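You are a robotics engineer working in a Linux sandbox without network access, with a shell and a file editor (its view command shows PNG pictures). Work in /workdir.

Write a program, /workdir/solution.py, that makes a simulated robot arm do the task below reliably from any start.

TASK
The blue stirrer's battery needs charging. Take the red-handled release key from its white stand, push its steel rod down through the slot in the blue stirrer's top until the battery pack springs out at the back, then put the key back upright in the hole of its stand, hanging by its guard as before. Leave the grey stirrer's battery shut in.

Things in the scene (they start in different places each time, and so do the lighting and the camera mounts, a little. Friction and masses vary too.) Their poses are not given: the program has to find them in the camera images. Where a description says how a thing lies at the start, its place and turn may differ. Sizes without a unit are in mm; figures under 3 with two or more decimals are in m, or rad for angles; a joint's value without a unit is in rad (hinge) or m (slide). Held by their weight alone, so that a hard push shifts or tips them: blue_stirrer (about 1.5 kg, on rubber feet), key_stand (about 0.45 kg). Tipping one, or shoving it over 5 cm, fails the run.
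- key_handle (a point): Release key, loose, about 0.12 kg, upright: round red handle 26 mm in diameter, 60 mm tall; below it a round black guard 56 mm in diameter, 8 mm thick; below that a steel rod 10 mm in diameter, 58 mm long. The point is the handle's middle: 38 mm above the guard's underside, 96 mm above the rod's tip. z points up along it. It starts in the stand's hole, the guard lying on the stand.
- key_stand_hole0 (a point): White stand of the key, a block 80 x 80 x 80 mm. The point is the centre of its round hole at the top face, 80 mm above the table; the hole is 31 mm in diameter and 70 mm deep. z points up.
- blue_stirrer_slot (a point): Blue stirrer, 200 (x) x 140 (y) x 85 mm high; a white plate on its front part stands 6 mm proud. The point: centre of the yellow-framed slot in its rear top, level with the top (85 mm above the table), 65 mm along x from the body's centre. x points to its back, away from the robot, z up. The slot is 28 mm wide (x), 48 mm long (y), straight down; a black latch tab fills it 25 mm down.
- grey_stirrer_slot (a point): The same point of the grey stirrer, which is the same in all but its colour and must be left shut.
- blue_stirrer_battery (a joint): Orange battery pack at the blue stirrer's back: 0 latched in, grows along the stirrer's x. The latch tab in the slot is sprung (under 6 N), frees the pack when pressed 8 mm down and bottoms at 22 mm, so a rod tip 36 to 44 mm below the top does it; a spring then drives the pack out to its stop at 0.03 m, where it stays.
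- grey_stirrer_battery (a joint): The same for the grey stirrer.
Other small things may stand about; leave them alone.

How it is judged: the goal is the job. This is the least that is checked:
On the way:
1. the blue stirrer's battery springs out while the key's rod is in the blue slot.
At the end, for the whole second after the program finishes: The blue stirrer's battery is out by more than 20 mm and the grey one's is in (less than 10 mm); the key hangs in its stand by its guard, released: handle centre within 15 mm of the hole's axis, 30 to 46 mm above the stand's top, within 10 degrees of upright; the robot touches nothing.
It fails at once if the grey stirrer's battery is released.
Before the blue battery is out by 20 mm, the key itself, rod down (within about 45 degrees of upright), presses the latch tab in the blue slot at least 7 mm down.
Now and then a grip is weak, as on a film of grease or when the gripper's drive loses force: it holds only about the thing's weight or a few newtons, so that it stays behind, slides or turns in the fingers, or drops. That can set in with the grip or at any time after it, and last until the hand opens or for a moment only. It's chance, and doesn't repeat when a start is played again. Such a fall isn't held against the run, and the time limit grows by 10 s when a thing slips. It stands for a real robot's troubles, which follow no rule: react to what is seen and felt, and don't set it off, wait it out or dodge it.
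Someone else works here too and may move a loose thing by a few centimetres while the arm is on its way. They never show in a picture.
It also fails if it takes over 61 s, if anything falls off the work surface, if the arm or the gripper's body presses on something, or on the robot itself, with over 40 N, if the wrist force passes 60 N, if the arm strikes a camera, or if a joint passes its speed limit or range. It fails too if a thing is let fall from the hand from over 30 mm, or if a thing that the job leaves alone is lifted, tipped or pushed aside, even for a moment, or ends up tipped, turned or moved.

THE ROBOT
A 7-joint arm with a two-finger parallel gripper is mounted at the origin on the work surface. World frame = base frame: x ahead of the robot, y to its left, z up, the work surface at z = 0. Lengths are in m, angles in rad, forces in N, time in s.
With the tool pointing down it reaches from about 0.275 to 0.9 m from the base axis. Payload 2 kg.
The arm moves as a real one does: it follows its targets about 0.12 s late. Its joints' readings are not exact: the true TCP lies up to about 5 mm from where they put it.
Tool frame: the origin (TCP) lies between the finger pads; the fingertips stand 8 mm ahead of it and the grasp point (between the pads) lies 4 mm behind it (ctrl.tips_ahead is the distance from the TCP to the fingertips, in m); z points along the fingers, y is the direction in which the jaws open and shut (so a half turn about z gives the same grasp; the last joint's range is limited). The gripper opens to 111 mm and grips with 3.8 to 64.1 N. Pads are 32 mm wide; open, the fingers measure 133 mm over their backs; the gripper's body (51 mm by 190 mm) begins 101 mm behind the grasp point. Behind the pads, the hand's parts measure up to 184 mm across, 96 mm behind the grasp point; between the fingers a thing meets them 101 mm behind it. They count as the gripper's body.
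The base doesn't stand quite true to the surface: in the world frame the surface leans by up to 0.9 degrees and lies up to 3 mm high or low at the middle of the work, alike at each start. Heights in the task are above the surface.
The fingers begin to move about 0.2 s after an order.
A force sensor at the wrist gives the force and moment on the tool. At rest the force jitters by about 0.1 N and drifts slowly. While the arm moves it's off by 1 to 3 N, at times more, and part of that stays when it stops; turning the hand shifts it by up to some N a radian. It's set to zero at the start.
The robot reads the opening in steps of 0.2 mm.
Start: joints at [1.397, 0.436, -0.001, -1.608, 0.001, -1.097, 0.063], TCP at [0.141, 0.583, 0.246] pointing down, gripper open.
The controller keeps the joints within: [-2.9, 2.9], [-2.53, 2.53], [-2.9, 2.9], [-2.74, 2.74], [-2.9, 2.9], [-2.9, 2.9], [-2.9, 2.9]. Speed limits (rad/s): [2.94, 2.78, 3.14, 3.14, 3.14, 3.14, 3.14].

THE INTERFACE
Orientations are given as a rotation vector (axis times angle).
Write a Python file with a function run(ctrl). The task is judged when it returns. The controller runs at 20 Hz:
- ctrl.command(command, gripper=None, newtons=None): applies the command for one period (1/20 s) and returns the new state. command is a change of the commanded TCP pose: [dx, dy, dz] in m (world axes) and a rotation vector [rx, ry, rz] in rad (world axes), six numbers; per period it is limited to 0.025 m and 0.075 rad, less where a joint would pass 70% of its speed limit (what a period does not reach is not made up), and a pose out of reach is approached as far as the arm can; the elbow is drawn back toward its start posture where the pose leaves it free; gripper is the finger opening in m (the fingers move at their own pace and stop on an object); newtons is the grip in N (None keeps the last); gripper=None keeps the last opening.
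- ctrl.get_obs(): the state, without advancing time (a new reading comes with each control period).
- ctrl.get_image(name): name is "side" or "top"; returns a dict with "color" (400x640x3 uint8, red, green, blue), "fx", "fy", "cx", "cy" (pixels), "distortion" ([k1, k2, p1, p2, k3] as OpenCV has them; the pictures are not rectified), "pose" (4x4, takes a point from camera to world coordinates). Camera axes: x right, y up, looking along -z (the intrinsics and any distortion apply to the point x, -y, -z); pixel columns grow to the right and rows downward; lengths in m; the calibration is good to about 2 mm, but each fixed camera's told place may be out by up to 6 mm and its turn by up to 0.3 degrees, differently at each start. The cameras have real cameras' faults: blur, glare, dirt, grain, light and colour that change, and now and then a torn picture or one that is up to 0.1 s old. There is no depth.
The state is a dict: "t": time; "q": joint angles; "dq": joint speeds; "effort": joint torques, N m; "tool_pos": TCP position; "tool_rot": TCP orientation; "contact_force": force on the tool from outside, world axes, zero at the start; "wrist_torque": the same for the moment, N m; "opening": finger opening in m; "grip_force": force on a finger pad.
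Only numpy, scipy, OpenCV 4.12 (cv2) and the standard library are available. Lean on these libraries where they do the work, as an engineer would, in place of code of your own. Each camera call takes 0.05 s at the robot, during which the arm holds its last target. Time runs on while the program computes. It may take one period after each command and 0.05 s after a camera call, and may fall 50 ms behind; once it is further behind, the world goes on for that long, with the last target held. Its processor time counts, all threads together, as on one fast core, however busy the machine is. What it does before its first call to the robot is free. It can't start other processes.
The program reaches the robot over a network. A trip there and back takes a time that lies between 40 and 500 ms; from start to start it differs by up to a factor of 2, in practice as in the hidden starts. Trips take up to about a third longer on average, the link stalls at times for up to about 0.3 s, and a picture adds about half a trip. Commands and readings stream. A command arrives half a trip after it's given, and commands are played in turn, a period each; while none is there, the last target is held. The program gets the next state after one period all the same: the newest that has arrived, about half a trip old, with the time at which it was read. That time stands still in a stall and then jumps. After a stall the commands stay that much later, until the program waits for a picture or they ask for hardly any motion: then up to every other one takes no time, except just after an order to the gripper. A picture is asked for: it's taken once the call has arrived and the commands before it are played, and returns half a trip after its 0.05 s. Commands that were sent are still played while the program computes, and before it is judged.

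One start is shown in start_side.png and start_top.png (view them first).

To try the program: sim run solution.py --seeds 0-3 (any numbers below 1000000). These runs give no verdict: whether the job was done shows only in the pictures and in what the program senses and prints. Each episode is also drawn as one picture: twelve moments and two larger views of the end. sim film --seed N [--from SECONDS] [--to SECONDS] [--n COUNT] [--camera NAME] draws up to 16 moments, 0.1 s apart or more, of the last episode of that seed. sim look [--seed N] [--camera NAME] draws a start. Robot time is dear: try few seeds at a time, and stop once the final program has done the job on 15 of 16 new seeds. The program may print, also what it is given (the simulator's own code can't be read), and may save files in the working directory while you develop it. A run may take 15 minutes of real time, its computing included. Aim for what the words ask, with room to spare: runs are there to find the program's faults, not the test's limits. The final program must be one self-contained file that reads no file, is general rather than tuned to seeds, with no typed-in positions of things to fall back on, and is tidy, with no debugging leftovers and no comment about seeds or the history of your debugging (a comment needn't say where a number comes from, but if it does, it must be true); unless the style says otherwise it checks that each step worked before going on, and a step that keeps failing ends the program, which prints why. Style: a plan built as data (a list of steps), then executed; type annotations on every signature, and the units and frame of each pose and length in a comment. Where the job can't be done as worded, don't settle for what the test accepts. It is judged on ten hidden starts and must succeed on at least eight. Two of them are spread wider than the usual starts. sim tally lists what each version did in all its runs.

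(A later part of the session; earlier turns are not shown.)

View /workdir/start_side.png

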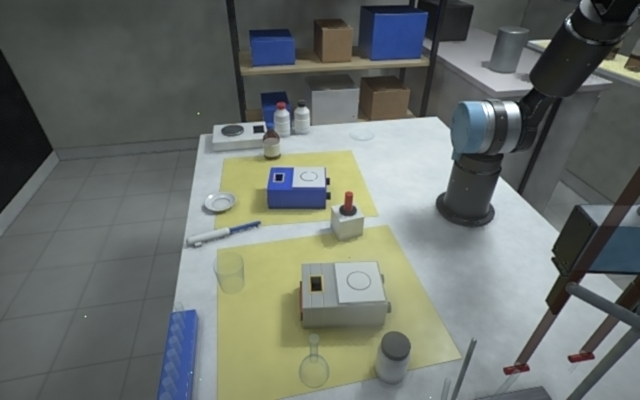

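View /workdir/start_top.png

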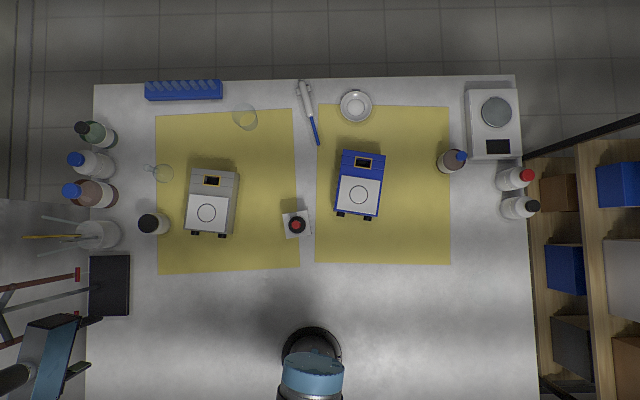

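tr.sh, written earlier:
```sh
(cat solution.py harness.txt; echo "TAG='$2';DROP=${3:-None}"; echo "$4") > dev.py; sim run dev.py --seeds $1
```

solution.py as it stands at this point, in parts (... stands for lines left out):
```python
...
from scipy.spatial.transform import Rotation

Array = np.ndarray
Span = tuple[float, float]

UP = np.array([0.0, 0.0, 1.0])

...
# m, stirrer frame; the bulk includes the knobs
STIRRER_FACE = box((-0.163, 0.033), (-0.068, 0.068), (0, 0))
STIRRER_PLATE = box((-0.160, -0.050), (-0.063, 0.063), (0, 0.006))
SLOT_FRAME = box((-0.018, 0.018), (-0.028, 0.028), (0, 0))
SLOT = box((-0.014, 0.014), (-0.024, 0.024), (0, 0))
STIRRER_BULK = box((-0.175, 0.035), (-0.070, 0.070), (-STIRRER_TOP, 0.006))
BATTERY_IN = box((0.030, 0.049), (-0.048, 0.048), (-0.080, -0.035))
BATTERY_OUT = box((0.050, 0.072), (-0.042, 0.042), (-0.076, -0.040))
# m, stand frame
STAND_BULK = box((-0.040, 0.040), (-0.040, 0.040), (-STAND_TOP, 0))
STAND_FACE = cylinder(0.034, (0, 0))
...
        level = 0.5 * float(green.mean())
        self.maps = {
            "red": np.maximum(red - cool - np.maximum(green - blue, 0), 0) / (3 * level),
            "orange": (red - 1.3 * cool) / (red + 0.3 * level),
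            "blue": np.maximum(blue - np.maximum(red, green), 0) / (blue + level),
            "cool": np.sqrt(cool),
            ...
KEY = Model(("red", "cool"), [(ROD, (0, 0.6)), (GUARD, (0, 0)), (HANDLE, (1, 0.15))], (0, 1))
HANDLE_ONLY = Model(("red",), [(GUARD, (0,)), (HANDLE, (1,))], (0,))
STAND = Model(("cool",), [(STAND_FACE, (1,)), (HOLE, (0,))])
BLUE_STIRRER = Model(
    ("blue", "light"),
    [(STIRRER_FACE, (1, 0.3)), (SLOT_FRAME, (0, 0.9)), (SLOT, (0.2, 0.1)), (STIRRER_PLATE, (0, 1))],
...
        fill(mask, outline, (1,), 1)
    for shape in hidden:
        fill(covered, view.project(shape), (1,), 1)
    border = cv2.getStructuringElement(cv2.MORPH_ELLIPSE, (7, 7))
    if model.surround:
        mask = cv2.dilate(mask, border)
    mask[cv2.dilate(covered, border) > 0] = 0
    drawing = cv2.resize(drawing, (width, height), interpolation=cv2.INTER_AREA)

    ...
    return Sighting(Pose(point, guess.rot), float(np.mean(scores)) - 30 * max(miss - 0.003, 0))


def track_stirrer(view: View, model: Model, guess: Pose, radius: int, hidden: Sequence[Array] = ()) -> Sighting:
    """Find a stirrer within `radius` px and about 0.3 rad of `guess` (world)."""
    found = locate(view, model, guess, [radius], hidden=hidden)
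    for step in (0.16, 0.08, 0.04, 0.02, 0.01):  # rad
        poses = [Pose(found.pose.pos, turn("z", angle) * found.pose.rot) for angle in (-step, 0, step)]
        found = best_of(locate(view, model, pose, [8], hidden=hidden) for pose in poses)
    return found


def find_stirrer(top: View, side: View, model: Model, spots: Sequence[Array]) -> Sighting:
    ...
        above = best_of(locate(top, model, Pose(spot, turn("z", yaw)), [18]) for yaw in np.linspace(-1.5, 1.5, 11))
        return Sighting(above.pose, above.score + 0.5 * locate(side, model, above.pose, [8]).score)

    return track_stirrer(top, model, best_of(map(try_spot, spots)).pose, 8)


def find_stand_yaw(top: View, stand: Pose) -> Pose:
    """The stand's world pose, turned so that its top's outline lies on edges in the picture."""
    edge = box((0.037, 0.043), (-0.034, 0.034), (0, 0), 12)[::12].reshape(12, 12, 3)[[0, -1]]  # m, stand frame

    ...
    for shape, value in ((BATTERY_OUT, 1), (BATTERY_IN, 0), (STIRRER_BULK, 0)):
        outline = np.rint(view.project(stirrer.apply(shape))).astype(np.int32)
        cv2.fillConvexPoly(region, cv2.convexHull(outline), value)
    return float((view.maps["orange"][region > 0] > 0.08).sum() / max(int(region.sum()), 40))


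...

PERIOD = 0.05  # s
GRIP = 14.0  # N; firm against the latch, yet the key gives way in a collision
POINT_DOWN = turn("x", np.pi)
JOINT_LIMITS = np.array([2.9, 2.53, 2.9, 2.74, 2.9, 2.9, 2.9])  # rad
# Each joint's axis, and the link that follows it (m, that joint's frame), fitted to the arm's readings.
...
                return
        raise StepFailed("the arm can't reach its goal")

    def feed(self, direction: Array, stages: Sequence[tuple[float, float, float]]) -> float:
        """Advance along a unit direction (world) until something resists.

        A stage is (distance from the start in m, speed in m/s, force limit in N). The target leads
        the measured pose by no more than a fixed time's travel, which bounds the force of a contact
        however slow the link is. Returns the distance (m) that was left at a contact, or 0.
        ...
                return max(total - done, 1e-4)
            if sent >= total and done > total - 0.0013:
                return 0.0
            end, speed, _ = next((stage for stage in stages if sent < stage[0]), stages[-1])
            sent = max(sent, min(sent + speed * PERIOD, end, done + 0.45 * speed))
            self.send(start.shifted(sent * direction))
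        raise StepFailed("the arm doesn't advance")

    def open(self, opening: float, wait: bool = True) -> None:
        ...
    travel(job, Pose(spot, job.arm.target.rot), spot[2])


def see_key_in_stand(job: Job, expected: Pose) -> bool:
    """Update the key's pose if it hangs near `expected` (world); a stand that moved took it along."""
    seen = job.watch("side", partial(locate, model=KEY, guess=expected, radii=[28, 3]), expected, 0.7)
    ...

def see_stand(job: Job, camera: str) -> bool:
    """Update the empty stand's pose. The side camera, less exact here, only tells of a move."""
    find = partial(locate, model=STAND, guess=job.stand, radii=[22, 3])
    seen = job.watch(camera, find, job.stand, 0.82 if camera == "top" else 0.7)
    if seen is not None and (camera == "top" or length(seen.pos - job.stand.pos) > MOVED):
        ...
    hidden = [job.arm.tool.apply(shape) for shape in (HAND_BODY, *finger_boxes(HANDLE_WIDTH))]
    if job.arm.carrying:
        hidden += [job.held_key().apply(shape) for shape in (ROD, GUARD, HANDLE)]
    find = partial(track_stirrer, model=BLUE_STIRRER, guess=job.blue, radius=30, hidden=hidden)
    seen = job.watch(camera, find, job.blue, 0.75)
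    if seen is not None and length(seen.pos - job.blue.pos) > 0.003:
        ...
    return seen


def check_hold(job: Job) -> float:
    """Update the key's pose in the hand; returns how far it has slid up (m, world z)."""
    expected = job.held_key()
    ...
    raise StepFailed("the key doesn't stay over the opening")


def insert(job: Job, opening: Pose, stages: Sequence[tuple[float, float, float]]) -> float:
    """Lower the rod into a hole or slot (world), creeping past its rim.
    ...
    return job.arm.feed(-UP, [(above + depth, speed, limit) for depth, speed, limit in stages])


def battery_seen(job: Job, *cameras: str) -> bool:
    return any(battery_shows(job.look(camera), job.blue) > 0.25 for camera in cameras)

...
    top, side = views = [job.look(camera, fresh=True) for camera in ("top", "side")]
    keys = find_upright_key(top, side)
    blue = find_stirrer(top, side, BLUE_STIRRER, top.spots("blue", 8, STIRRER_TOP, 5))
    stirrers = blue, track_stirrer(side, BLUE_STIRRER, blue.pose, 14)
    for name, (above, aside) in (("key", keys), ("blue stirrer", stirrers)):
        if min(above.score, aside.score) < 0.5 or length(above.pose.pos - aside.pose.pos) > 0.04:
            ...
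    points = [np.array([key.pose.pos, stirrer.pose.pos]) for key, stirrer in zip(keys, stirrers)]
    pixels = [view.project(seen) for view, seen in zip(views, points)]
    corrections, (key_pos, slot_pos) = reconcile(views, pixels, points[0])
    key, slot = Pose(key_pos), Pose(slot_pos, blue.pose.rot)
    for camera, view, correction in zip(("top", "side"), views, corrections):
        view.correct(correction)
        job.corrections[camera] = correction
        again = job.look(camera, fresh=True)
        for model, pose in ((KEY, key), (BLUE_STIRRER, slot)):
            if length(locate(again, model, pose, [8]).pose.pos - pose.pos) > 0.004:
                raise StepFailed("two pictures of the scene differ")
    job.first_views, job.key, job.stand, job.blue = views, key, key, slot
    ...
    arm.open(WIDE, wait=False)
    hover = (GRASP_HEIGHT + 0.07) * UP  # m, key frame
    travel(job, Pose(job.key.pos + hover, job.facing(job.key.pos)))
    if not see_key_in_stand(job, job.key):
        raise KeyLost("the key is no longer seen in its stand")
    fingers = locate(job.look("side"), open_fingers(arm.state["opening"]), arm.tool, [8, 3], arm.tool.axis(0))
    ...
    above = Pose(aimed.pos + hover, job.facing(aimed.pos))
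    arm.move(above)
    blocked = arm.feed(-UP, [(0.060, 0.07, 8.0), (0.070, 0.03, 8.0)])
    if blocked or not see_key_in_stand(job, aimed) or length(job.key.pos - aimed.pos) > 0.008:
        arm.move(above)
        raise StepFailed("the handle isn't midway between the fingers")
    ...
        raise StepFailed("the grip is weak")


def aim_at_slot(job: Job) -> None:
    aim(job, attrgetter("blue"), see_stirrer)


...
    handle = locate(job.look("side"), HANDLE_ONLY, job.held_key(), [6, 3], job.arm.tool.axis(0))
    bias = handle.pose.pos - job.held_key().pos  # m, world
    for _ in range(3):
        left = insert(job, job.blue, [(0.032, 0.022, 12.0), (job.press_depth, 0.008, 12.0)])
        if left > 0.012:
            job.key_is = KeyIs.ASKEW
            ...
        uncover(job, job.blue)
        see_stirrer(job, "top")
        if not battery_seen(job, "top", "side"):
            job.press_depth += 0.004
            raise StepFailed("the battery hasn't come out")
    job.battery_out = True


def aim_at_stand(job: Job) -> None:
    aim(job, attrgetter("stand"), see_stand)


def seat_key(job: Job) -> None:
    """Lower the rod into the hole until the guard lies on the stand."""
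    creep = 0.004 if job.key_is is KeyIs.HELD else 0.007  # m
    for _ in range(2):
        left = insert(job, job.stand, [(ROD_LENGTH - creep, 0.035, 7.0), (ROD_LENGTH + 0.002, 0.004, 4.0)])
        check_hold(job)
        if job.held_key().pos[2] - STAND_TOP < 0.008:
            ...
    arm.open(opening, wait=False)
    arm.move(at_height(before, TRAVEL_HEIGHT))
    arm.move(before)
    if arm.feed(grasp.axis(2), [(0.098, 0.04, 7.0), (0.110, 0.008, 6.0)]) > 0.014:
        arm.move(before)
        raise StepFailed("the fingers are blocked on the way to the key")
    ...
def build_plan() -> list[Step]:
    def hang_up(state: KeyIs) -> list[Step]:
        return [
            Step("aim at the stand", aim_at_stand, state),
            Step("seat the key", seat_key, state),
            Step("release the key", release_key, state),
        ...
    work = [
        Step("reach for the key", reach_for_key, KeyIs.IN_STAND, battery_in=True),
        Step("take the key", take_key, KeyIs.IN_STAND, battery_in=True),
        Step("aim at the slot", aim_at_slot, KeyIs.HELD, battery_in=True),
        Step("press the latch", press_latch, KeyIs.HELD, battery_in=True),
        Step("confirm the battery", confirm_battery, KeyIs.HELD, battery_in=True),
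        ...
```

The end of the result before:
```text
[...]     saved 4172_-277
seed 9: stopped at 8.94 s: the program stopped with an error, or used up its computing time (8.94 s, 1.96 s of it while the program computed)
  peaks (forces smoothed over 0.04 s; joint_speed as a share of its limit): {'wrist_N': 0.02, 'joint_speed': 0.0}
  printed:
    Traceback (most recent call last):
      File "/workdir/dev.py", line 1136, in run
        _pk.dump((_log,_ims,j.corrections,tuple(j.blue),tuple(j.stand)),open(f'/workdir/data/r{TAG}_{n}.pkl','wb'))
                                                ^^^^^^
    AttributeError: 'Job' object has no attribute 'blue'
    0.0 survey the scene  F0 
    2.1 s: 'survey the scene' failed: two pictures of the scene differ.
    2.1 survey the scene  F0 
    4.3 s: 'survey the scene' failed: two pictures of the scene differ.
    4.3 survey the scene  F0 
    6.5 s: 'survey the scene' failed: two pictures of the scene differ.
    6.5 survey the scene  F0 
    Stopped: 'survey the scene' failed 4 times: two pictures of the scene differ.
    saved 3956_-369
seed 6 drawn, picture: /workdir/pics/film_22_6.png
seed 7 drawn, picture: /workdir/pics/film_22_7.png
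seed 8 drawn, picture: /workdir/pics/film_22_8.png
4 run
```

```bash
cd /workdir; cat > t3.py <<'E'
from solution import *
import pickle,glob
np.set_printoptions(suppress=True,precision=1,linewidth=200)
V=lambda i:View(i,np.zeros(6));tiles=[]
for n,f in enumerate(sorted(glob.glob('data/p*'))):
    D=pickle.load(open(f,'rb'));t,s=V(D[0][1]),V(D[1][1])
    a,b=find_upright_key(t,s);c=find_stirrer(t,s,BLUE_STIRRER,t.spots('blue',8,.085,5));d=track_stirrer(s,BLUE_STIRRER,c.pose,14);e=locate(s,BLUE_STIRRER,c.pose,[14,3])
    print(n,(b.pose.pos-a.pose.pos)*1e3,(d.pose.pos-c.pose.pos)*1e3,(e.pose.pos-c.pose.pos)*1e3,(d.pose.rot*c.pose.rot.inv()).as_rotvec(degrees=True),c.pose.pos[1].round(2))
    if n in(9,3,8):
      for v,im,p in((t,D[0][1],c),(s,D[1][1],d)):
        cc=np.rint(v.project(p.pose.apply(np.array([-.06,0,0])))[0]);q=cv2.resize(cv2.getRectSubPix(im['color'][...,::-1].copy(),(101,81),tuple(cc)),None,fx=6,fy=6,interpolation=2)
        for sh in(STIRRER_FACE,STIRRER_PLATE,SLOT): cv2.polylines(q,[cv2.convexHull(((v.project(p.pose.apply(sh))-cc+[50.5,40.5])*6).astype(np.int32))],True,(0,255,0))
        tiles.append(q)
cv2.imwrite('m.png',np.vstack([np.hstack(tiles[::2]),np.hstack(tiles[1::2])]))
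log,ims,cor,_,_=pickle.load(open('data/ra_4172_-277.pkl','rb'))
for n,o,z in log:
    if 17.2<o['t']<19.2 or 44.2<o['t']<45: print(round(o['t'],2),o['tool_pos']*1e3,round(z*1e3,1),o['contact_force'])
T=[]
for n,c,i,o in ims[4:]:
    v=View(i,cor[c])
    if c=='side' or 'meas' in n:
        q=cv2.resize(cv2.getRectSubPix(i['color'][...,::-1].copy(),(60,80),tuple(v.project(o['tool_pos']-.04*UP)[0])),None,fx=5,fy=5,interpolation=2);cv2.putText(q,'%.1f'%o['t'],(5,20),0,.7,(0,255,0),2);T.append(q)
T+=[T[0]*0]*(-len(T)%6);cv2.imwrite('m2.png',np.vstack([np.hstack(T[i:i+6]) for i in range(0,len(T),6)]))
E
python3 t3.py
```

View /workdir/m.png

View /workdir/m2.png

```text
0 [-2.2  1.1  0. ] [-2.9  5.2  0. ] [-2.8  2.4  0. ] [0.  0.  1.7] -0.25
1 [-6.3  2.8 -0. ] [-6.9  0.8  0. ] [-7.6 -0.6  0. ] [0.  0.  1.7] 0.27
2 [ 1.4 10.5  0. ] [1.6 7.3 0. ] [1.3 5.7 0. ] [0.  0.  1.1] 0.19
3 [ 4.5 -3.5  0. ] [ 1.6 -6.   0. ] [ 2.1 -6.6  0. ] [0.  0.  1.1] -0.17
4 [7.2 6.5 0. ] [4.6 5.  0. ] [4.  3.2 0. ] [0.  0.  1.7] 0.11
5 [ 1.   2.6 -0. ] [3.3 4.2 0. ] [3.3 4.3 0. ] [0. 0. 0.] -0.24
6 [0.6 3.3 0. ] [2.  6.4 0. ] [2.3 7.1 0. ] [ 0.   0.  -0.6] 0.26
7 [4.1 2.8 0. ] [4.3 6.  0. ] [4.  4.9 0. ] [0.  0.  1.1] -0.2
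8 [-1.9 -3.7 -0. ] [-6.3 -5.5  0. ] [-6.1 -5.8  0. ] [0.  0.  0.6] 0.31
9 [ 0.2 17.2  0. ] [-4.1 23.9  0. ] [-2.9 19.6  0. ] [0. 0. 4.] -0.25
10 [-1.   8.7  0. ] [-1.5  8.   0. ] [-1.7  6.1  0. ] [0.  0.  1.7] 0.23
11 [11.9 -3.   0. ] [11.3 -2.4  0. ] [10.8 -4.5  0. ] [0.  0.  2.3] 0.26
17.25 [522.8 306.9 179.3] 150.0 [ 0.2  0.4 -1.5]
17.28 [522.8 306.8 179. ] 149.7 [ 0.2  0.5 -1.5]
17.33 [522.7 306.8 178.4] 149.1 [ 0.1  0.4 -1.2]
17.38 [522.6 306.7 177.9] 148.6 [ 0.2  0.4 -1.6]
17.45 [522.5 306.6 177. ] 147.7 [ 0.   0.3 -1.4]
17.5 [522.4 306.6 176.6] 147.2 [-0.1 -0.  -1.5]
17.55 [522.4 306.6 176.2] 146.9 [-0.2  0.4 -1.3]
17.59 [522.4 306.6 176. ] 146.7 [-0.1  0.4 -1.5]
17.6 [522.4 306.6 176. ] 146.7 [-0.2  0.3 -1.5]
17.6 [522.4 306.6 176. ] 146.7 [-0.2  0.3 -1.5]
17.75 [522.5 306.6 175.2] 145.9 [-0.1  0.3 -1.8]
17.8 [522.4 306.6 174.8] 145.5 [-0.   0.4 -1.7]
17.83 [522.4 306.6 174.5] 145.2 [ 0.1  0.4 -1.7]
17.88 [522.4 306.6 174.1] 144.8 [-0.   0.2 -1.6]
17.94 [522.3 306.5 173.7] 144.4 [ 0.2  0.3 -1.5]
17.97 [522.3 306.6 173.6] 144.3 [ 0.2  0.1 -1.5]
17.99 [522.4 306.6 173.5] 144.2 [-0.1  0.1  0.8]
18.04 [522.5 306.6 173.4] 144.0 [-0.1  0.5  1.8]
18.13 [522.7 306.8 173. ] 143.7 [-0.2  0.4  1.9]
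18.18 [522.7 306.8 172.6] 143.3 [-0.1  0.4  2.1]
18.23 [522.6 306.7 172.2] 142.9 [0.1 0.2 1.8]
18.28 [522.6 306.7 171.7] 142.4 [0.2 0.4 1.8]
18.33 [522.5 306.7 171.2] 141.9 [0.1 0.7 1.7]
18.38 [522.5 306.6 170.7] 141.4 [0.3 0.4 1.8]
18.43 [522.5 306.6 170.3] 141.0 [0.3 0.1 1.5]
18.47 [522.5 306.6 170. ] 140.7 [-0.   0.3  1.8]
18.53 [522.5 306.6 169.6] 140.2 [-0.   0.3  1.8]
18.58 [522.4 306.6 169.2] 139.9 [0.2 0.5 1.9]
18.62 [522.4 306.6 168.9] 139.6 [0.4 0.4 2. ]
18.7 [522.4 306.6 168.4] 139.0 [0.4 0.4 1.8]
18.75 [522.4 306.6 168. ] 138.6 [0.  0.4 1.9]
18.79 [522.4 306.6 167.6] 138.3 [0.  0.3 1.8]
18.84 [522.4 306.6 167.2] 137.9 [-0.2  0.5  1.9]
18.89 [522.4 306.6 166.8] 137.5 [-0.   0.7  2. ]
18.91 [522.4 306.6 166.6] 137.3 [-0.1  0.3  1.6]
18.94 [522.4 306.6 166.4] 137.1 [-0.2  0.5  2. ]
18.99 [522.4 306.6 166. ] 136.6 [-0.   0.4  2. ]
19.1 [522.4 306.6 165.2] 135.9 [-0.7  0.3  7. ]
19.15 [522.7 306.7 165. ] 135.7 [-1.7  0.5 15.2]
19.19 [523.  306.9 164.8] 135.5 [-1.9  0.6 20.1]
44.21 [489.8 -80.4 126. ] 114.8 [ 0.4  0.4 -1.8]
44.27 [489.9 -80.4 123.7] 112.6 [ 0.3  0.3 -1.3]
44.32 [489.9 -80.4 122.3] 111.2 [ 0.5  0.3 -1.6]
44.37 [489.9 -80.4 120.6] 109.4 [ 0.3  0.6 -1.6]
44.42 [489.9 -80.4 118.9] 107.7 [ 0.2  0.6 -1.7]
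44.47 [489.9 -80.4 117.1] 105.9 [-0.1 -0.1 -1.6]
44.52 [489.9 -80.4 115.4] 104.2 [ 0.   0.1 -1.9]
44.58 [489.9 -80.3 113.3] 102.1 [ 0.4  0.1 -1.8]
44.62 [489.9 -80.3 111.6] 100.4 [ 0.7  0.1 -1.6]
44.67 [489.9 -80.4 109.8] 98.6 [ 0.3  0.  -1.1]
44.71 [489.9 -80.3 108.6] 97.5 [ 0.5  0.2 -1.1]
44.76 [489.9 -80.3 106.9] 95.7 [ 0.4  0.3 -0.9]
44.83 [489.9 -80.3 104.6] 93.4 [-0.1  0.6 -1.3]
44.87 [489.9 -80.3 103.1] 91.9 [ 0.  -0.2 -1.2]
44.92 [489.9 -80.3 101.4] 90.2 [-0.2  0.3 -1.1]
44.94 [489.9 -80.3 100.5] 89.3 [-0.2 -0.2 -1.5]
44.99 [489.9 -80.3  98.8] 87.6 [-0.1  1.   5.3]
```

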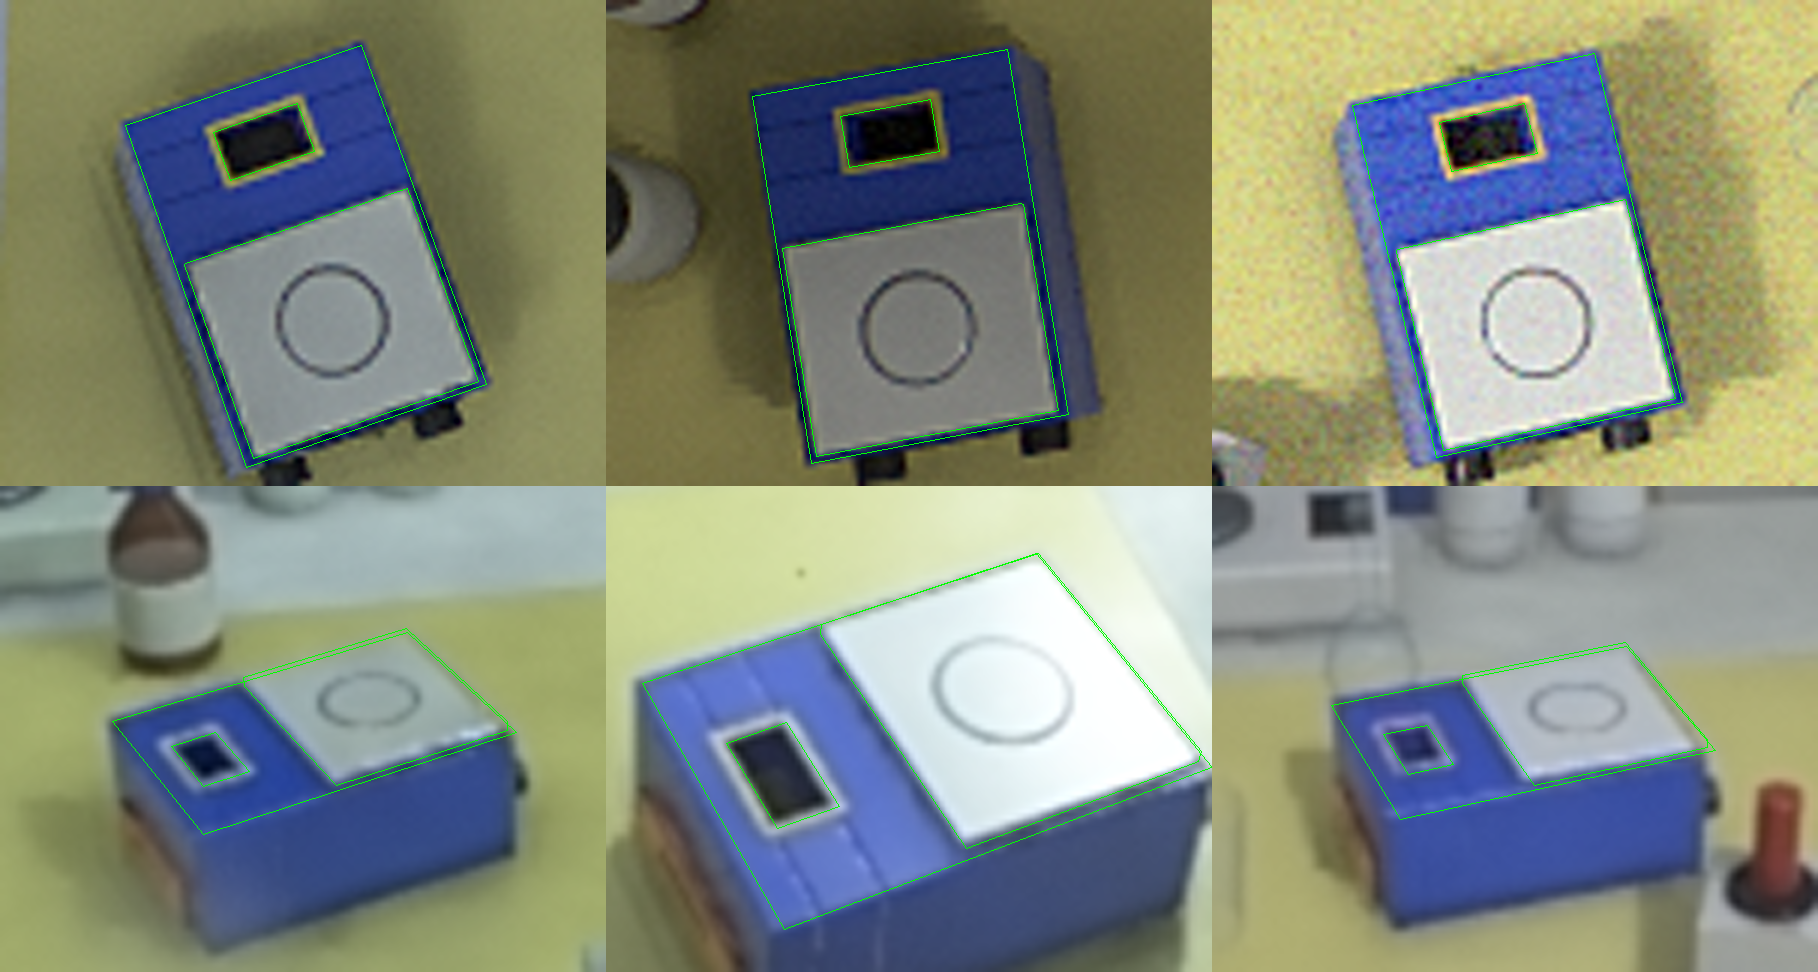

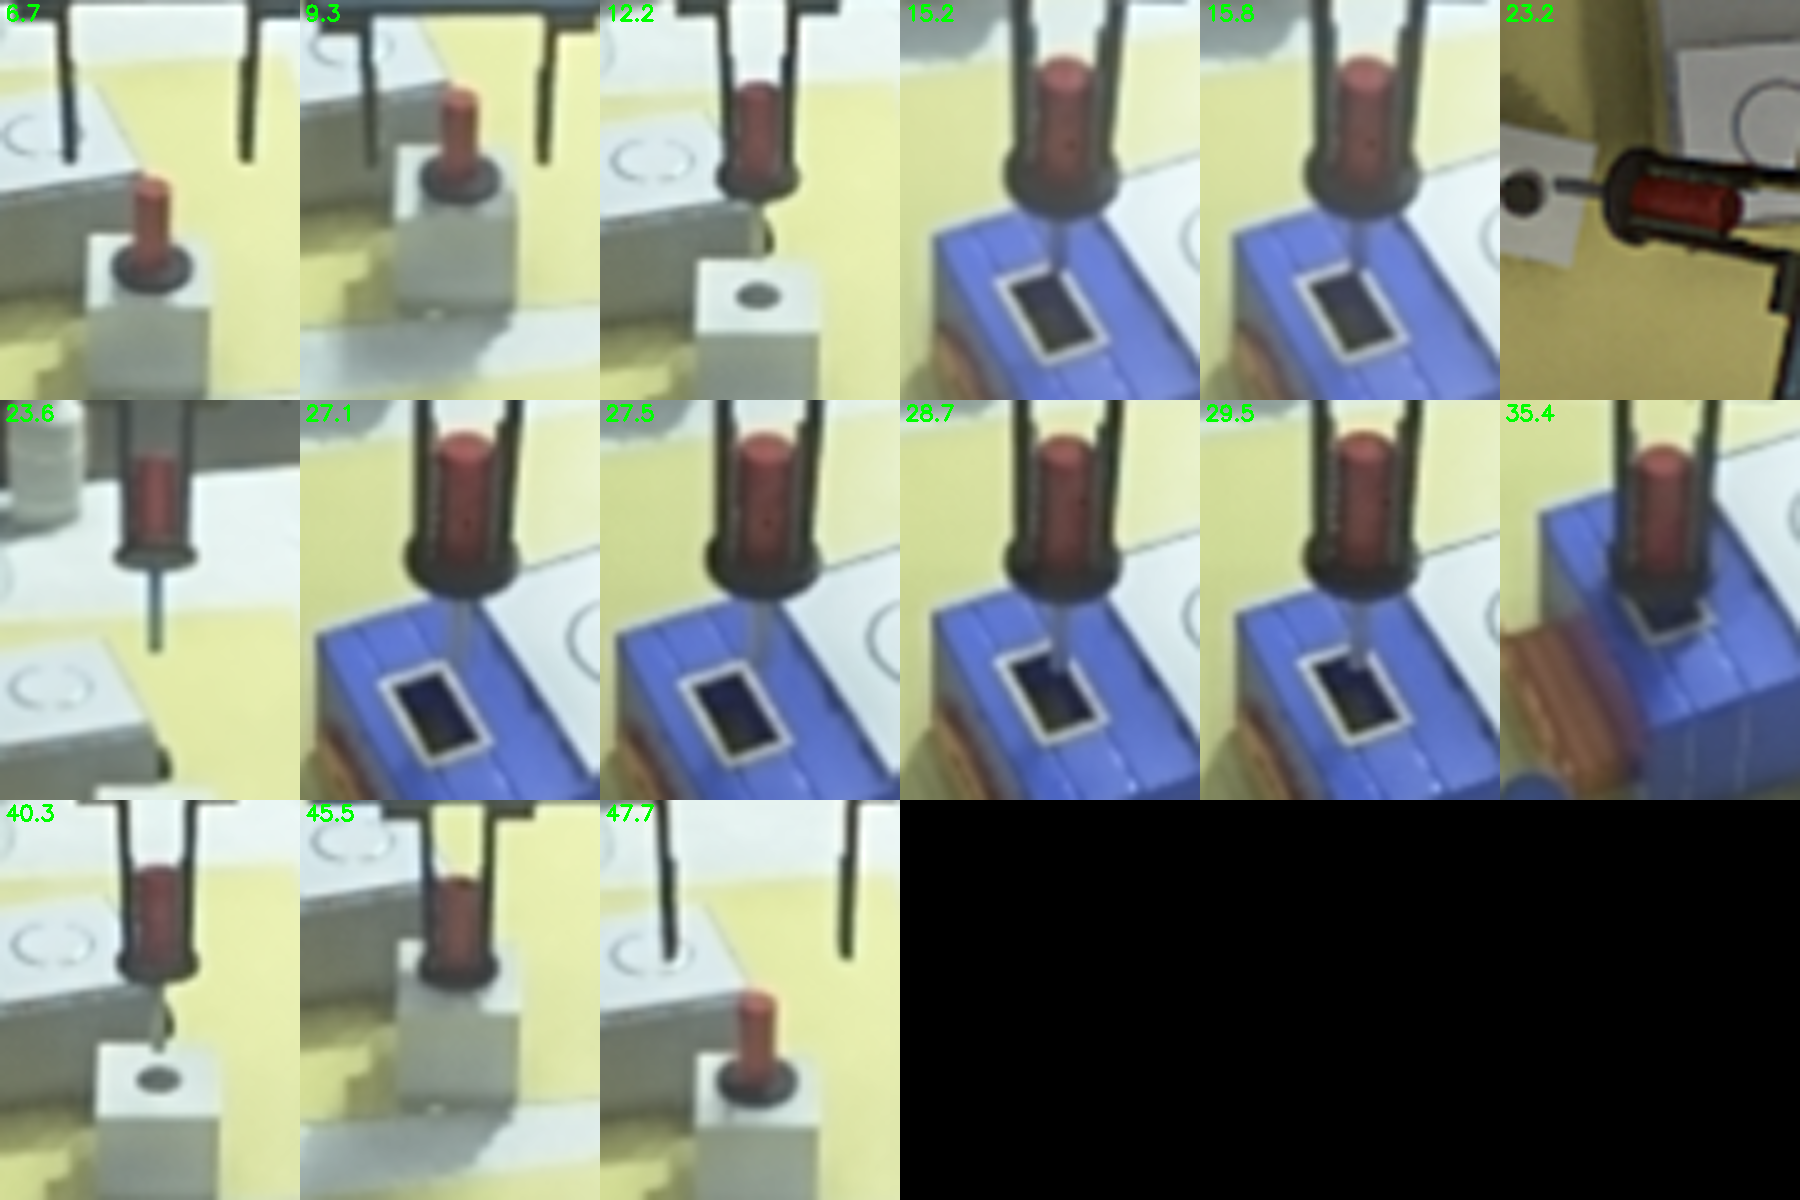

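```bash
cd /workdir; cat > ed.py <<'E'
class Ed:
    def __init__(s,f='solution.py'): s.f=f;s.s=open(f).read()
    def r(s,a,b): assert s.s.count(a)==1,(s.s.count(a),a);s.s=s.s.replace(a,b)
    def between(s,a,b,t): i=s.s.index(a);j=s.s.index(b,i);s.s=s.s[:i]+t+s.s[j:]
    def w(s): open(s.f,'w').write(s.s)
E
python3 - <<'E'
from ed import Ed
e=Ed()
e.r('SLOT_FRAME = box(','SLOT_SURROUND = box((-0.030, 0.030), (-0.045, 0.045), (0, 0))\nSLOT_FRAME = box(')
e.r('BLUE_STIRRER = Model(','BLUE_SLOT = Model(("light",), [(SLOT_SURROUND, (0.3,)), (SLOT_FRAME, (1,)), (SLOT, (0.1,))])\nBLUE_STIRRER = Model(')
e.between('def track_stirrer','    for step in (0.16','''def track_blue_stirrer(view: View, guess: Pose, radius: int, hidden: Sequence[Array] = ()) -> Sighting:
    """Find the blue stirrer within `radius` px and about 0.3 rad of `guess` (world), then centre on its slot."""
    found = locate(view, BLUE_STIRRER, guess, [radius], hidden=hidden)
''')
e.r('0.04, 0.02, 0.01):','0.04, 0.02):')
e.r('''locate(view, model, pose, [8], hidden=hidden) for pose in poses)
    return found
''','''locate(view, BLUE_STIRRER, pose, [8], hidden=hidden) for pose in poses)
    slot = locate(view, BLUE_SLOT, found.pose, [4, 2], hidden=hidden)
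    return Sighting(slot.pose, found.score) if slot.score > SEEN else found
''')
e.r('    return track_stirrer(top, model, best_of(map(try_spot, spots)).pose, 8)','''    rough = best_of(map(try_spot, spots)).pose
    poses = [Pose(rough.pos, turn("z", angle) * rough.rot) for angle in np.linspace(-0.2, 0.2, 9)]
    return best_of(locate(top, model, pose, [6]) for pose in poses)''')
e.r('stirrers = blue, track_stirrer(side, BLUE_STIRRER, blue.pose, 14)','stirrers = [track_blue_stirrer(view, blue.pose, 14) for view in views]')
e.r('Pose(slot_pos, blue.pose.rot)','Pose(slot_pos, stirrers[0].pose.rot)')
e.r('if length(locate(again, model, pose, [8]).pose.pos - pose.pos) > 0.004:','if length(match(again, model, pose, 8)[0] - match(view, model, pose, 8)[0]) > 0.8:  # px')
e.r('partial(track_stirrer, model=BLUE_STIRRER, guess','partial(track_blue_stirrer, guess')
e.r('"orange": (red - 1.3 * cool) / (red + 0.3 * level),','"orange": (red - cool * (red.mean() / green.mean())) / (red + 0.3 * level),')
e.r('[region > 0] > 0.08)','[region > 0] > 0.17)')
e.r('''    # m, stand frame''' if False else '''            end, speed, _ = next((stage for stage in stages if sent < stage[0]), stages[-1])
''','''            end, speed, _ = next((stage for stage in stages if sent < stage[0]), stages[-1])
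            if (free - self.force) @ direction > TOUCH:
                speed = min(speed, CREEP)
''')
e.r('POINT_DOWN = turn','TOUCH = 2.0  # N of resistance from which the hand only creeps\nCREEP = 0.008  # m/s\nPOINT_DOWN = turn')
e.between('def see_key_in_stand','def check_hold','''def see_key_in_stand(job: Job, expected: Pose, may_have_moved: bool = False) -> bool:
    """Update the key's pose if it hangs near `expected` (world); a stand that moved took it along."""
    seen = job.watch("side", partial(locate, model=KEY, guess=expected, radii=[28, 3]), expected)
    if seen is None:
        return False
    if length(seen.pos - job.stand.pos) > 0.014:
        if not may_have_moved:
            return False
        job.stand = seen
    job.key = seen
    return True


def hand_shapes(job: Job) -> list[Array]:
    """The hand and what it carries, as convex shapes (m, world)."""
    shapes = [job.arm.tool.apply(shape) for shape in (HAND_BODY, *finger_boxes(job.arm.state["opening"]))]
    return shapes + [job.held_key().apply(shape) for shape in (ROD, GUARD, HANDLE) if job.arm.carrying]


def see_stand(job: Job, camera: str) -> bool:
    """Update the empty stand's pose. The side camera, less exact here, only tells of a move."""
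    find = partial(locate, model=STAND, guess=job.stand, radii=[22, 3])
    seen = job.watch(camera, find, job.stand, 0.82 if camera == "top" else 0.7)
    if seen is not None and (camera == "top" or length(seen.pos - job.stand.pos) > MOVED):
        job.stand = seen
    return seen is not None


def see_stirrer(job: Job, camera: str) -> bool:
    """Update the blue stirrer's pose if it has moved."""
    find = partial(track_blue_stirrer, guess=job.blue, radius=30, hidden=hand_shapes(job))
    seen = job.watch(camera, find, job.blue, 0.75)
    if seen is not None and length(seen.pos - job.blue.pos) > 0.003:
        job.blue = seen
    return seen is not None


def see_held_key(job: Job, model: Model, expected: Pose) -> Pose:
    """World pose of the key between the fingers, which can't have moved toward the side camera.

    If the picture is unclear, `expected` stands: the fingers still feel the key, and force guards what follows.
    """
    jaws = job.arm.tool.axis(1)
    find = partial(locate, model=model, guess=expected, radii=[20, 3], normal=np.cross(jaws, UP))
    seen = job.watch("side", find, expected, 0.55, SLID)
    return expected if seen is None or abs((seen.pos - expected.pos) @ jaws) > 0.015 else seen


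''')
e.r('find = partial(locate, model=STAND, guess=job.stand, radii=[22, 3])','hidden = hand_shapes(job) if camera == "side" else []\n    find = partial(locate, model=STAND, guess=job.stand, radii=[22, 3], hidden=hidden)')
e.r('mask[cv2.dilate(covered, border) > 0] = 0','mask[cv2.dilate(covered, np.ones((3, 3))) > 0] = 0')
e.r('''    border = cv2.getStructuringElement(cv2.MORPH_ELLIPSE, (7, 7))
''','');e.r('cv2.dilate(mask, border)','cv2.dilate(mask, cv2.getStructuringElement(cv2.MORPH_ELLIPSE, (7, 7)))')
e.between('def aim(','def battery_seen','''def lower_rod(job: Job, opening: Pose, stages: Sequence[Stage]) -> float:
    """Feed the key down as Arm.feed does; the stages end at depths (m) of its tip below `opening` (world)."""
    above = job.arm.target.times(job.hold).pos[2] - ROD_LENGTH - opening.pos[2]  # m
    return job.arm.feed(-UP, [(above + depth, speed, limit) for depth, speed, limit in stages])


def enter(job: Job, opening: Callable[[Job], Pose], see: Callable[[Job, str], bool]) -> None:
    """Bring the rod's tip just past the rim of a hole or slot, following it if it's moved meanwhile."""
    for _ in range(4):
        carry_over(job, opening(job))
        if not see(job, "side"):
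            uncover(job, opening(job))
            if not see(job, "top"):
                raise StepFailed("neither camera sees the opening")
            carry_over(job, opening(job))
        check_hold(job)
        aimed = opening(job)
        carry_over(job, aimed)
        blocked = lower_rod(job, aimed, [(-0.008, 0.04, 5.0)])
        see(job, "side")
        if not blocked and length(opening(job).pos - aimed.pos) < MOVED:
            if not lower_rod(job, aimed, [(0.007, CREEP, 4.5)]):
                return
            carry_over(job, aimed)
            see(job, "side")
        carry_over(job, aimed)
        if length(opening(job).pos - aimed.pos) < MOVED:
            job.key_is = KeyIs.ASKEW
            raise StepFailed("the rod is blocked at the rim")
    raise StepFailed("the opening keeps moving")


''')
e.r('Span = tuple[float, float]','Span = tuple[float, float]\nStage = tuple[float, float, float]  # of a guarded move: where it ends (m), speed (m/s), force limit (N)')
e.r('stages: Sequence[tuple[float, float, float]]','stages: Sequence[Stage]')
e.between('        A stage is (distance','        """','''        The stages end at distances from the start. The target leads the measured pose by no more
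        than a fixed time's travel, which bounds the force of a contact however slow the link is.
        Returns the distance (m) that was left at a contact, or 0.
''')
e.r('''def aim_at_slot(job: Job) -> None:
    aim(''','''def enter_slot(job: Job) -> None:
    enter(''')
e.r('''def aim_at_stand(job: Job) -> None:
    aim(''','''def enter_stand(job: Job) -> None:
    enter(''')
e.r('"aim at the stand", aim_at_stand','"enter the stand", enter_stand');e.r('"aim at the slot", aim_at_slot','"enter the slot", enter_slot')
e.r('insert(job, job.blue, [(0.032, 0.022, 12.0), (job.press_depth, 0.008, 12.0)])','lower_rod(job, job.blue, [(0.034, 0.025, 12.0), (job.press_depth, CREEP, 12.0)])')
e.r('''    creep = 0.004 if job.key_is is KeyIs.HELD else 0.007  # m
''','''    stages = [(ROD_LENGTH - 0.010, 0.04, 7.0), (ROD_LENGTH - 0.003, CREEP, 5.0), (ROD_LENGTH + 0.002, CREEP / 2, 4.0)]
''')
e.r('insert(job, job.stand, [(ROD_LENGTH - creep, 0.035, 7.0), (ROD_LENGTH + 0.002, 0.004, 4.0)])','lower_rod(job, job.stand, stages)')
e.r('(0.110, 0.008, 6.0)','(0.110, CREEP, 6.0)')
e.r('''            job.press_depth += 0.004
''','''            job.press_depth += 0.004
            job.key_is = KeyIs.ASKEW
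''')
e.r('if not see_key_in_stand(job, job.key):','if not see_key_in_stand(job, job.key, may_have_moved=True):')
e.r('if blocked or not see_key_in_stand(job, aimed) or length','seen = see_key_in_stand(job, aimed, may_have_moved=True)\n    if blocked or not seen or length')
e.w()
e=Ed('harness.txt')
e.r("if globals()[n] is find.keywords.get('model')]","if globals()[n] is find.keywords.get('model',BLUE_STIRRER if 'guess' in find.keywords else 0)]")
e.r("tuple(j.blue),tuple(j.stand)","tuple(getattr(j,'blue',())),tuple(getattr(j,'stand',()))")
e.r("                if 'survey'","                if 'press' in s.name:x=('bat',np.array([100*battery_shows(v,job.blue) for _,v in job.latest.values()]),'tab@',[round(143-l[2]*1e3) for l in _log[n:] if l[1]['contact_force'][2]-_log[n][1]['contact_force'][2]>1.4][:1])\n                if 'survey'")
e.w()
import pickle
log=pickle.load(open('data/ra_4172_-277.pkl','rb'))[0];print([round(o['grip_force'],1) for n,o,z in log[::25]])
E
bash tr.sh 8-11 b
```

```text
[0.0, 0.0, 0.0, 0.0, 0.0, 0.0, 14.0, 14.0, 14.0, 14.0, 14.0, 14.0, 14.0, 14.0, 14.0, 14.0, 14.0, 14.0, 14.0, 14.0, 14.0, 14.0, 14.0, 14.0, 14.0, 14.0, 14.0, 14.0, 14.0, 0.0, 0.0]
seed 8: ran (42.63 s, 0.9 s of it while the program computed)
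  peaks (forces smoothed over 0.04 s; joint_speed as a share of its limit): {'wrist_N': 15.34, 'joint_speed': 0.36}; upsets: ['blue_stirrer was moved 16 mm at 16.3 s']
  printed:
    0.0 survey the scene  F0 (array([486. , -74.4,  80. ]), array([519.1, 305.7,  85. ]))
    2.1 reach for the key [s KEY 0.82 [0.3 1.1 0. ]][s KEY 0.82 [0.3 0.9 0. ]] F2 [-4.3  0.9 -0. ]
    9.6 take the key [s KEY 0.74 [-0.6  0.1  0.6]] F4 
    12.6 enter the slot [s BLUE 0.95 [-0.1 -0.4 -0. ]][s KEY 0.77 [-0.4  0.1  0.6]][s BLUE 0.95 [ 8.9 12.2  0. ]][s BLUE 0.95 [ 8.9 12.5  0. ]][s BLUE 0.94 [ 0.1 -0.1  0. ]][s KEY 0.76 [-0.2  0.1 -0. ]][s BLUE 0.94 [-0.   0.1 -0. ]] F3 
    23.4 press the latch [s HAND 0.86 [-0.9  0.2 -0.7]][t STAN 0.95 [-0.2 -2.   0. ]] F3 ('bat', array([52.2, 66. ]), 'tab@', [22])
    28.4 enter the stand [s STAN 0.97 [-0.1 -0.5  0. ]][s KEY 0.76 [ 0.4 -0.1  0.9]][s STAN 0.95 [-0.5 -1.8  0. ]] F3 
    35.1 seat the key [s KEY 0.77 [ 0.7 -0.1 -0.4]] F6 
    38.8 release the key [s KEY 0.84 [ 0.9 -1.1 -0. ]] F8 
    Done: the blue battery is out and the key hangs in its stand.
    saved 4172_-277
seed 9: ran (43.8 s, 0.63 s of it while the program computed)
  peaks (forces smoothed over 0.04 s; joint_speed as a share of its limit): {'wrist_N': 22.47, 'joint_speed': 0.37}; upsets: ['blue_stirrer was moved 22 mm at 16.4 s']
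  printed:
    0.0 survey the scene  F0 (array([462.1, -66.3,  80. ]), array([ 649.1, -242.3,   85. ]))
    2.2 reach for the key [s KEY 0.90 [-0.1  0.2  0. ]][s KEY 0.89 [-0.2 -0.2  0. ]] F2 [ 2.9 -0.7  0. ]
    9.5 take the key [s KEY 0.81 [-0.2  0.   0.6]] F4 
    12.1 enter the slot [s BLUE 0.90 [-0.2  0.   0. ]][s KEY 0.80 [ 2.7 -0.1 -2.7]][s KEY 0.80 [ 2.4 -0.1 -2.1]][s BLUE 0.91 [-18.5 -10.6   0. ]][s BLUE 0.91 [-18.5 -10.6   0. ]][s BLUE 0.91 [-0.5  0.   0. ]][s KEY 0.82 [-0.2  0.  -1.1]][s BLUE 0.92 [-0.  -2.2  0. ]] F3 
    23.9 press the latch [s HAND 0.93 [ 0.4 -0.   0.1]][t STAN 0.93 [-3.9 -0.9  0. ]] F3 ('bat', array([18.4, 77. ]), 'tab@', [23])
    29.0 enter the stand [s STAN 0.91 [-0.2 -1.9  0. ]][s KEY 0.81 [-2.4  0.6  1.3]][s STAN 0.85 [ 0.  -4.2  0. ]] F3 
    35.6 seat the key [s KEY 0.78 [-1.1  0.3  0.4]] F6 
    40.0 release the key [s KEY 0.89 [-0.4 -1.4 -0. ]] F6 
    Done: the blue battery is out and the key hangs in its stand.
    saved 3956_-369
seed 10: ran (38.81 s, 0.69 s of it while the program computed)
  peaks (forces smoothed over 0.04 s; joint_speed as a share of its limit): {'wrist_N': 2.59, 'joint_speed': 0.34}
  printed:
    0.0 survey the scene  F0 (array([553.7,   6.2,  80. ]), array([611.8, 230.4,  85. ]))
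    1.6 reach for the key [s KEY 0.85 [-0.2 -0.4  0. ]][s KEY 0.85 [-0.9 -0.9  0. ]] F2 [-2.6  0.4 -0. ]
    8.6 take the key [s KEY 0.74 [-0.4  0.1 -3.5]][s KEY 0.74 [-0.5  0.1 -3.6]] F3 
    11.1 enter the slot [s BLUE 0.94 [-0.2 -0.6 -0. ]][s KEY 0.75 [-2.   0.2  2. ]][s BLUE 0.94 [-0.1 -0.8 -0. ]] F2 
    17.5 press the latch [s HAND 0.85 [-0.4  0.   0.7]][t STAN 0.91 [-3.6 -2.2  0. ]] F3 ('bat', array([79.4, 11.9]), 'tab@', [28])
    21.6 confirm the battery [t BLUE 0.93 [ 0.3 -0.1  0. ]] F3 
    25.6 enter the stand [s STAN 0.94 [1.4 3.3 0. ]][s KEY 0.75 [ 0.9 -0.1  0.6]][s STAN 0.92 [1.6 2.  0. ]] F3 
    31.3 seat the key [s KEY 0.77 [ 0.8 -0.1  2. ]] F2 
    35.3 release the key [s KEY 0.85 [-1.5  0.9 -0. ]] F2 
    Done: the blue battery is out and the key hangs in its stand.
    saved 4219_-459
seed 11: ran (36.08 s, 0.64 s of it while the program computed)
  peaks (forces smoothed over 0.04 s; joint_speed as a share of its limit): {'wrist_N': 13.38, 'joint_speed': 0.34}
  printed:
    0.0 survey the scene  F0 (array([615.6,  32.7,  80. ]), array([551.5, 254.1,  85. ]))
    1.7 reach for the key [s KEY 0.85 [0.2 1.4 0. ]][s KEY 0.83 [-0.2  2.8  0. ]] F4 [-2.9  0.2 -0. ]
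    8.8 take the key [s KEY 0.77 [-1.2  0.1  2.5]] F3 
    11.0 enter the slot [s BLUE 0.93 [-0.1 -0.3 -0. ]][s KEY 0.77 [-1.1  0.2  4. ]][s KEY 0.75 [-0.8  0.2  4.1]][s BLUE 0.92 [-0.2 -0.6  0. ]] F2 
    17.6 press the latch [s HAND 0.90 [ 0.3 -0.1 -4.4]][s HAND 0.90 [ 0.2 -0.  -4.1]][t STAN 0.85 [-1.7  1.   0. ]] F4 ('bat', array([86.5, 77.5]), 'tab@', [21])
    22.8 enter the stand [s STAN 0.97 [2.1 0.6 0. ]][s KEY 0.75 [ 0.8 -0.1  2.2]][s STAN 0.94 [ 2.1 -0.1  0. ]] F2 
    28.5 seat the key [s KEY 0.76 [ 0.2 -0.   0.6]] F6 
    32.4 release the key [s KEY 0.85 [ 0.  -0.6 -0. ]] F11 
    Done: the blue battery is out and the key hangs in its stand.
    saved 3921_-443
seed 8 drawn, picture: /workdir/pics/film_26_8.png
seed 9 drawn, picture: /workdir/pics/film_26_9.png
seed 10 drawn, picture: /workdir/pics/film_26_10.png
seed 11 drawn, picture: /workdir/pics/film_26_11.png
4 run
```

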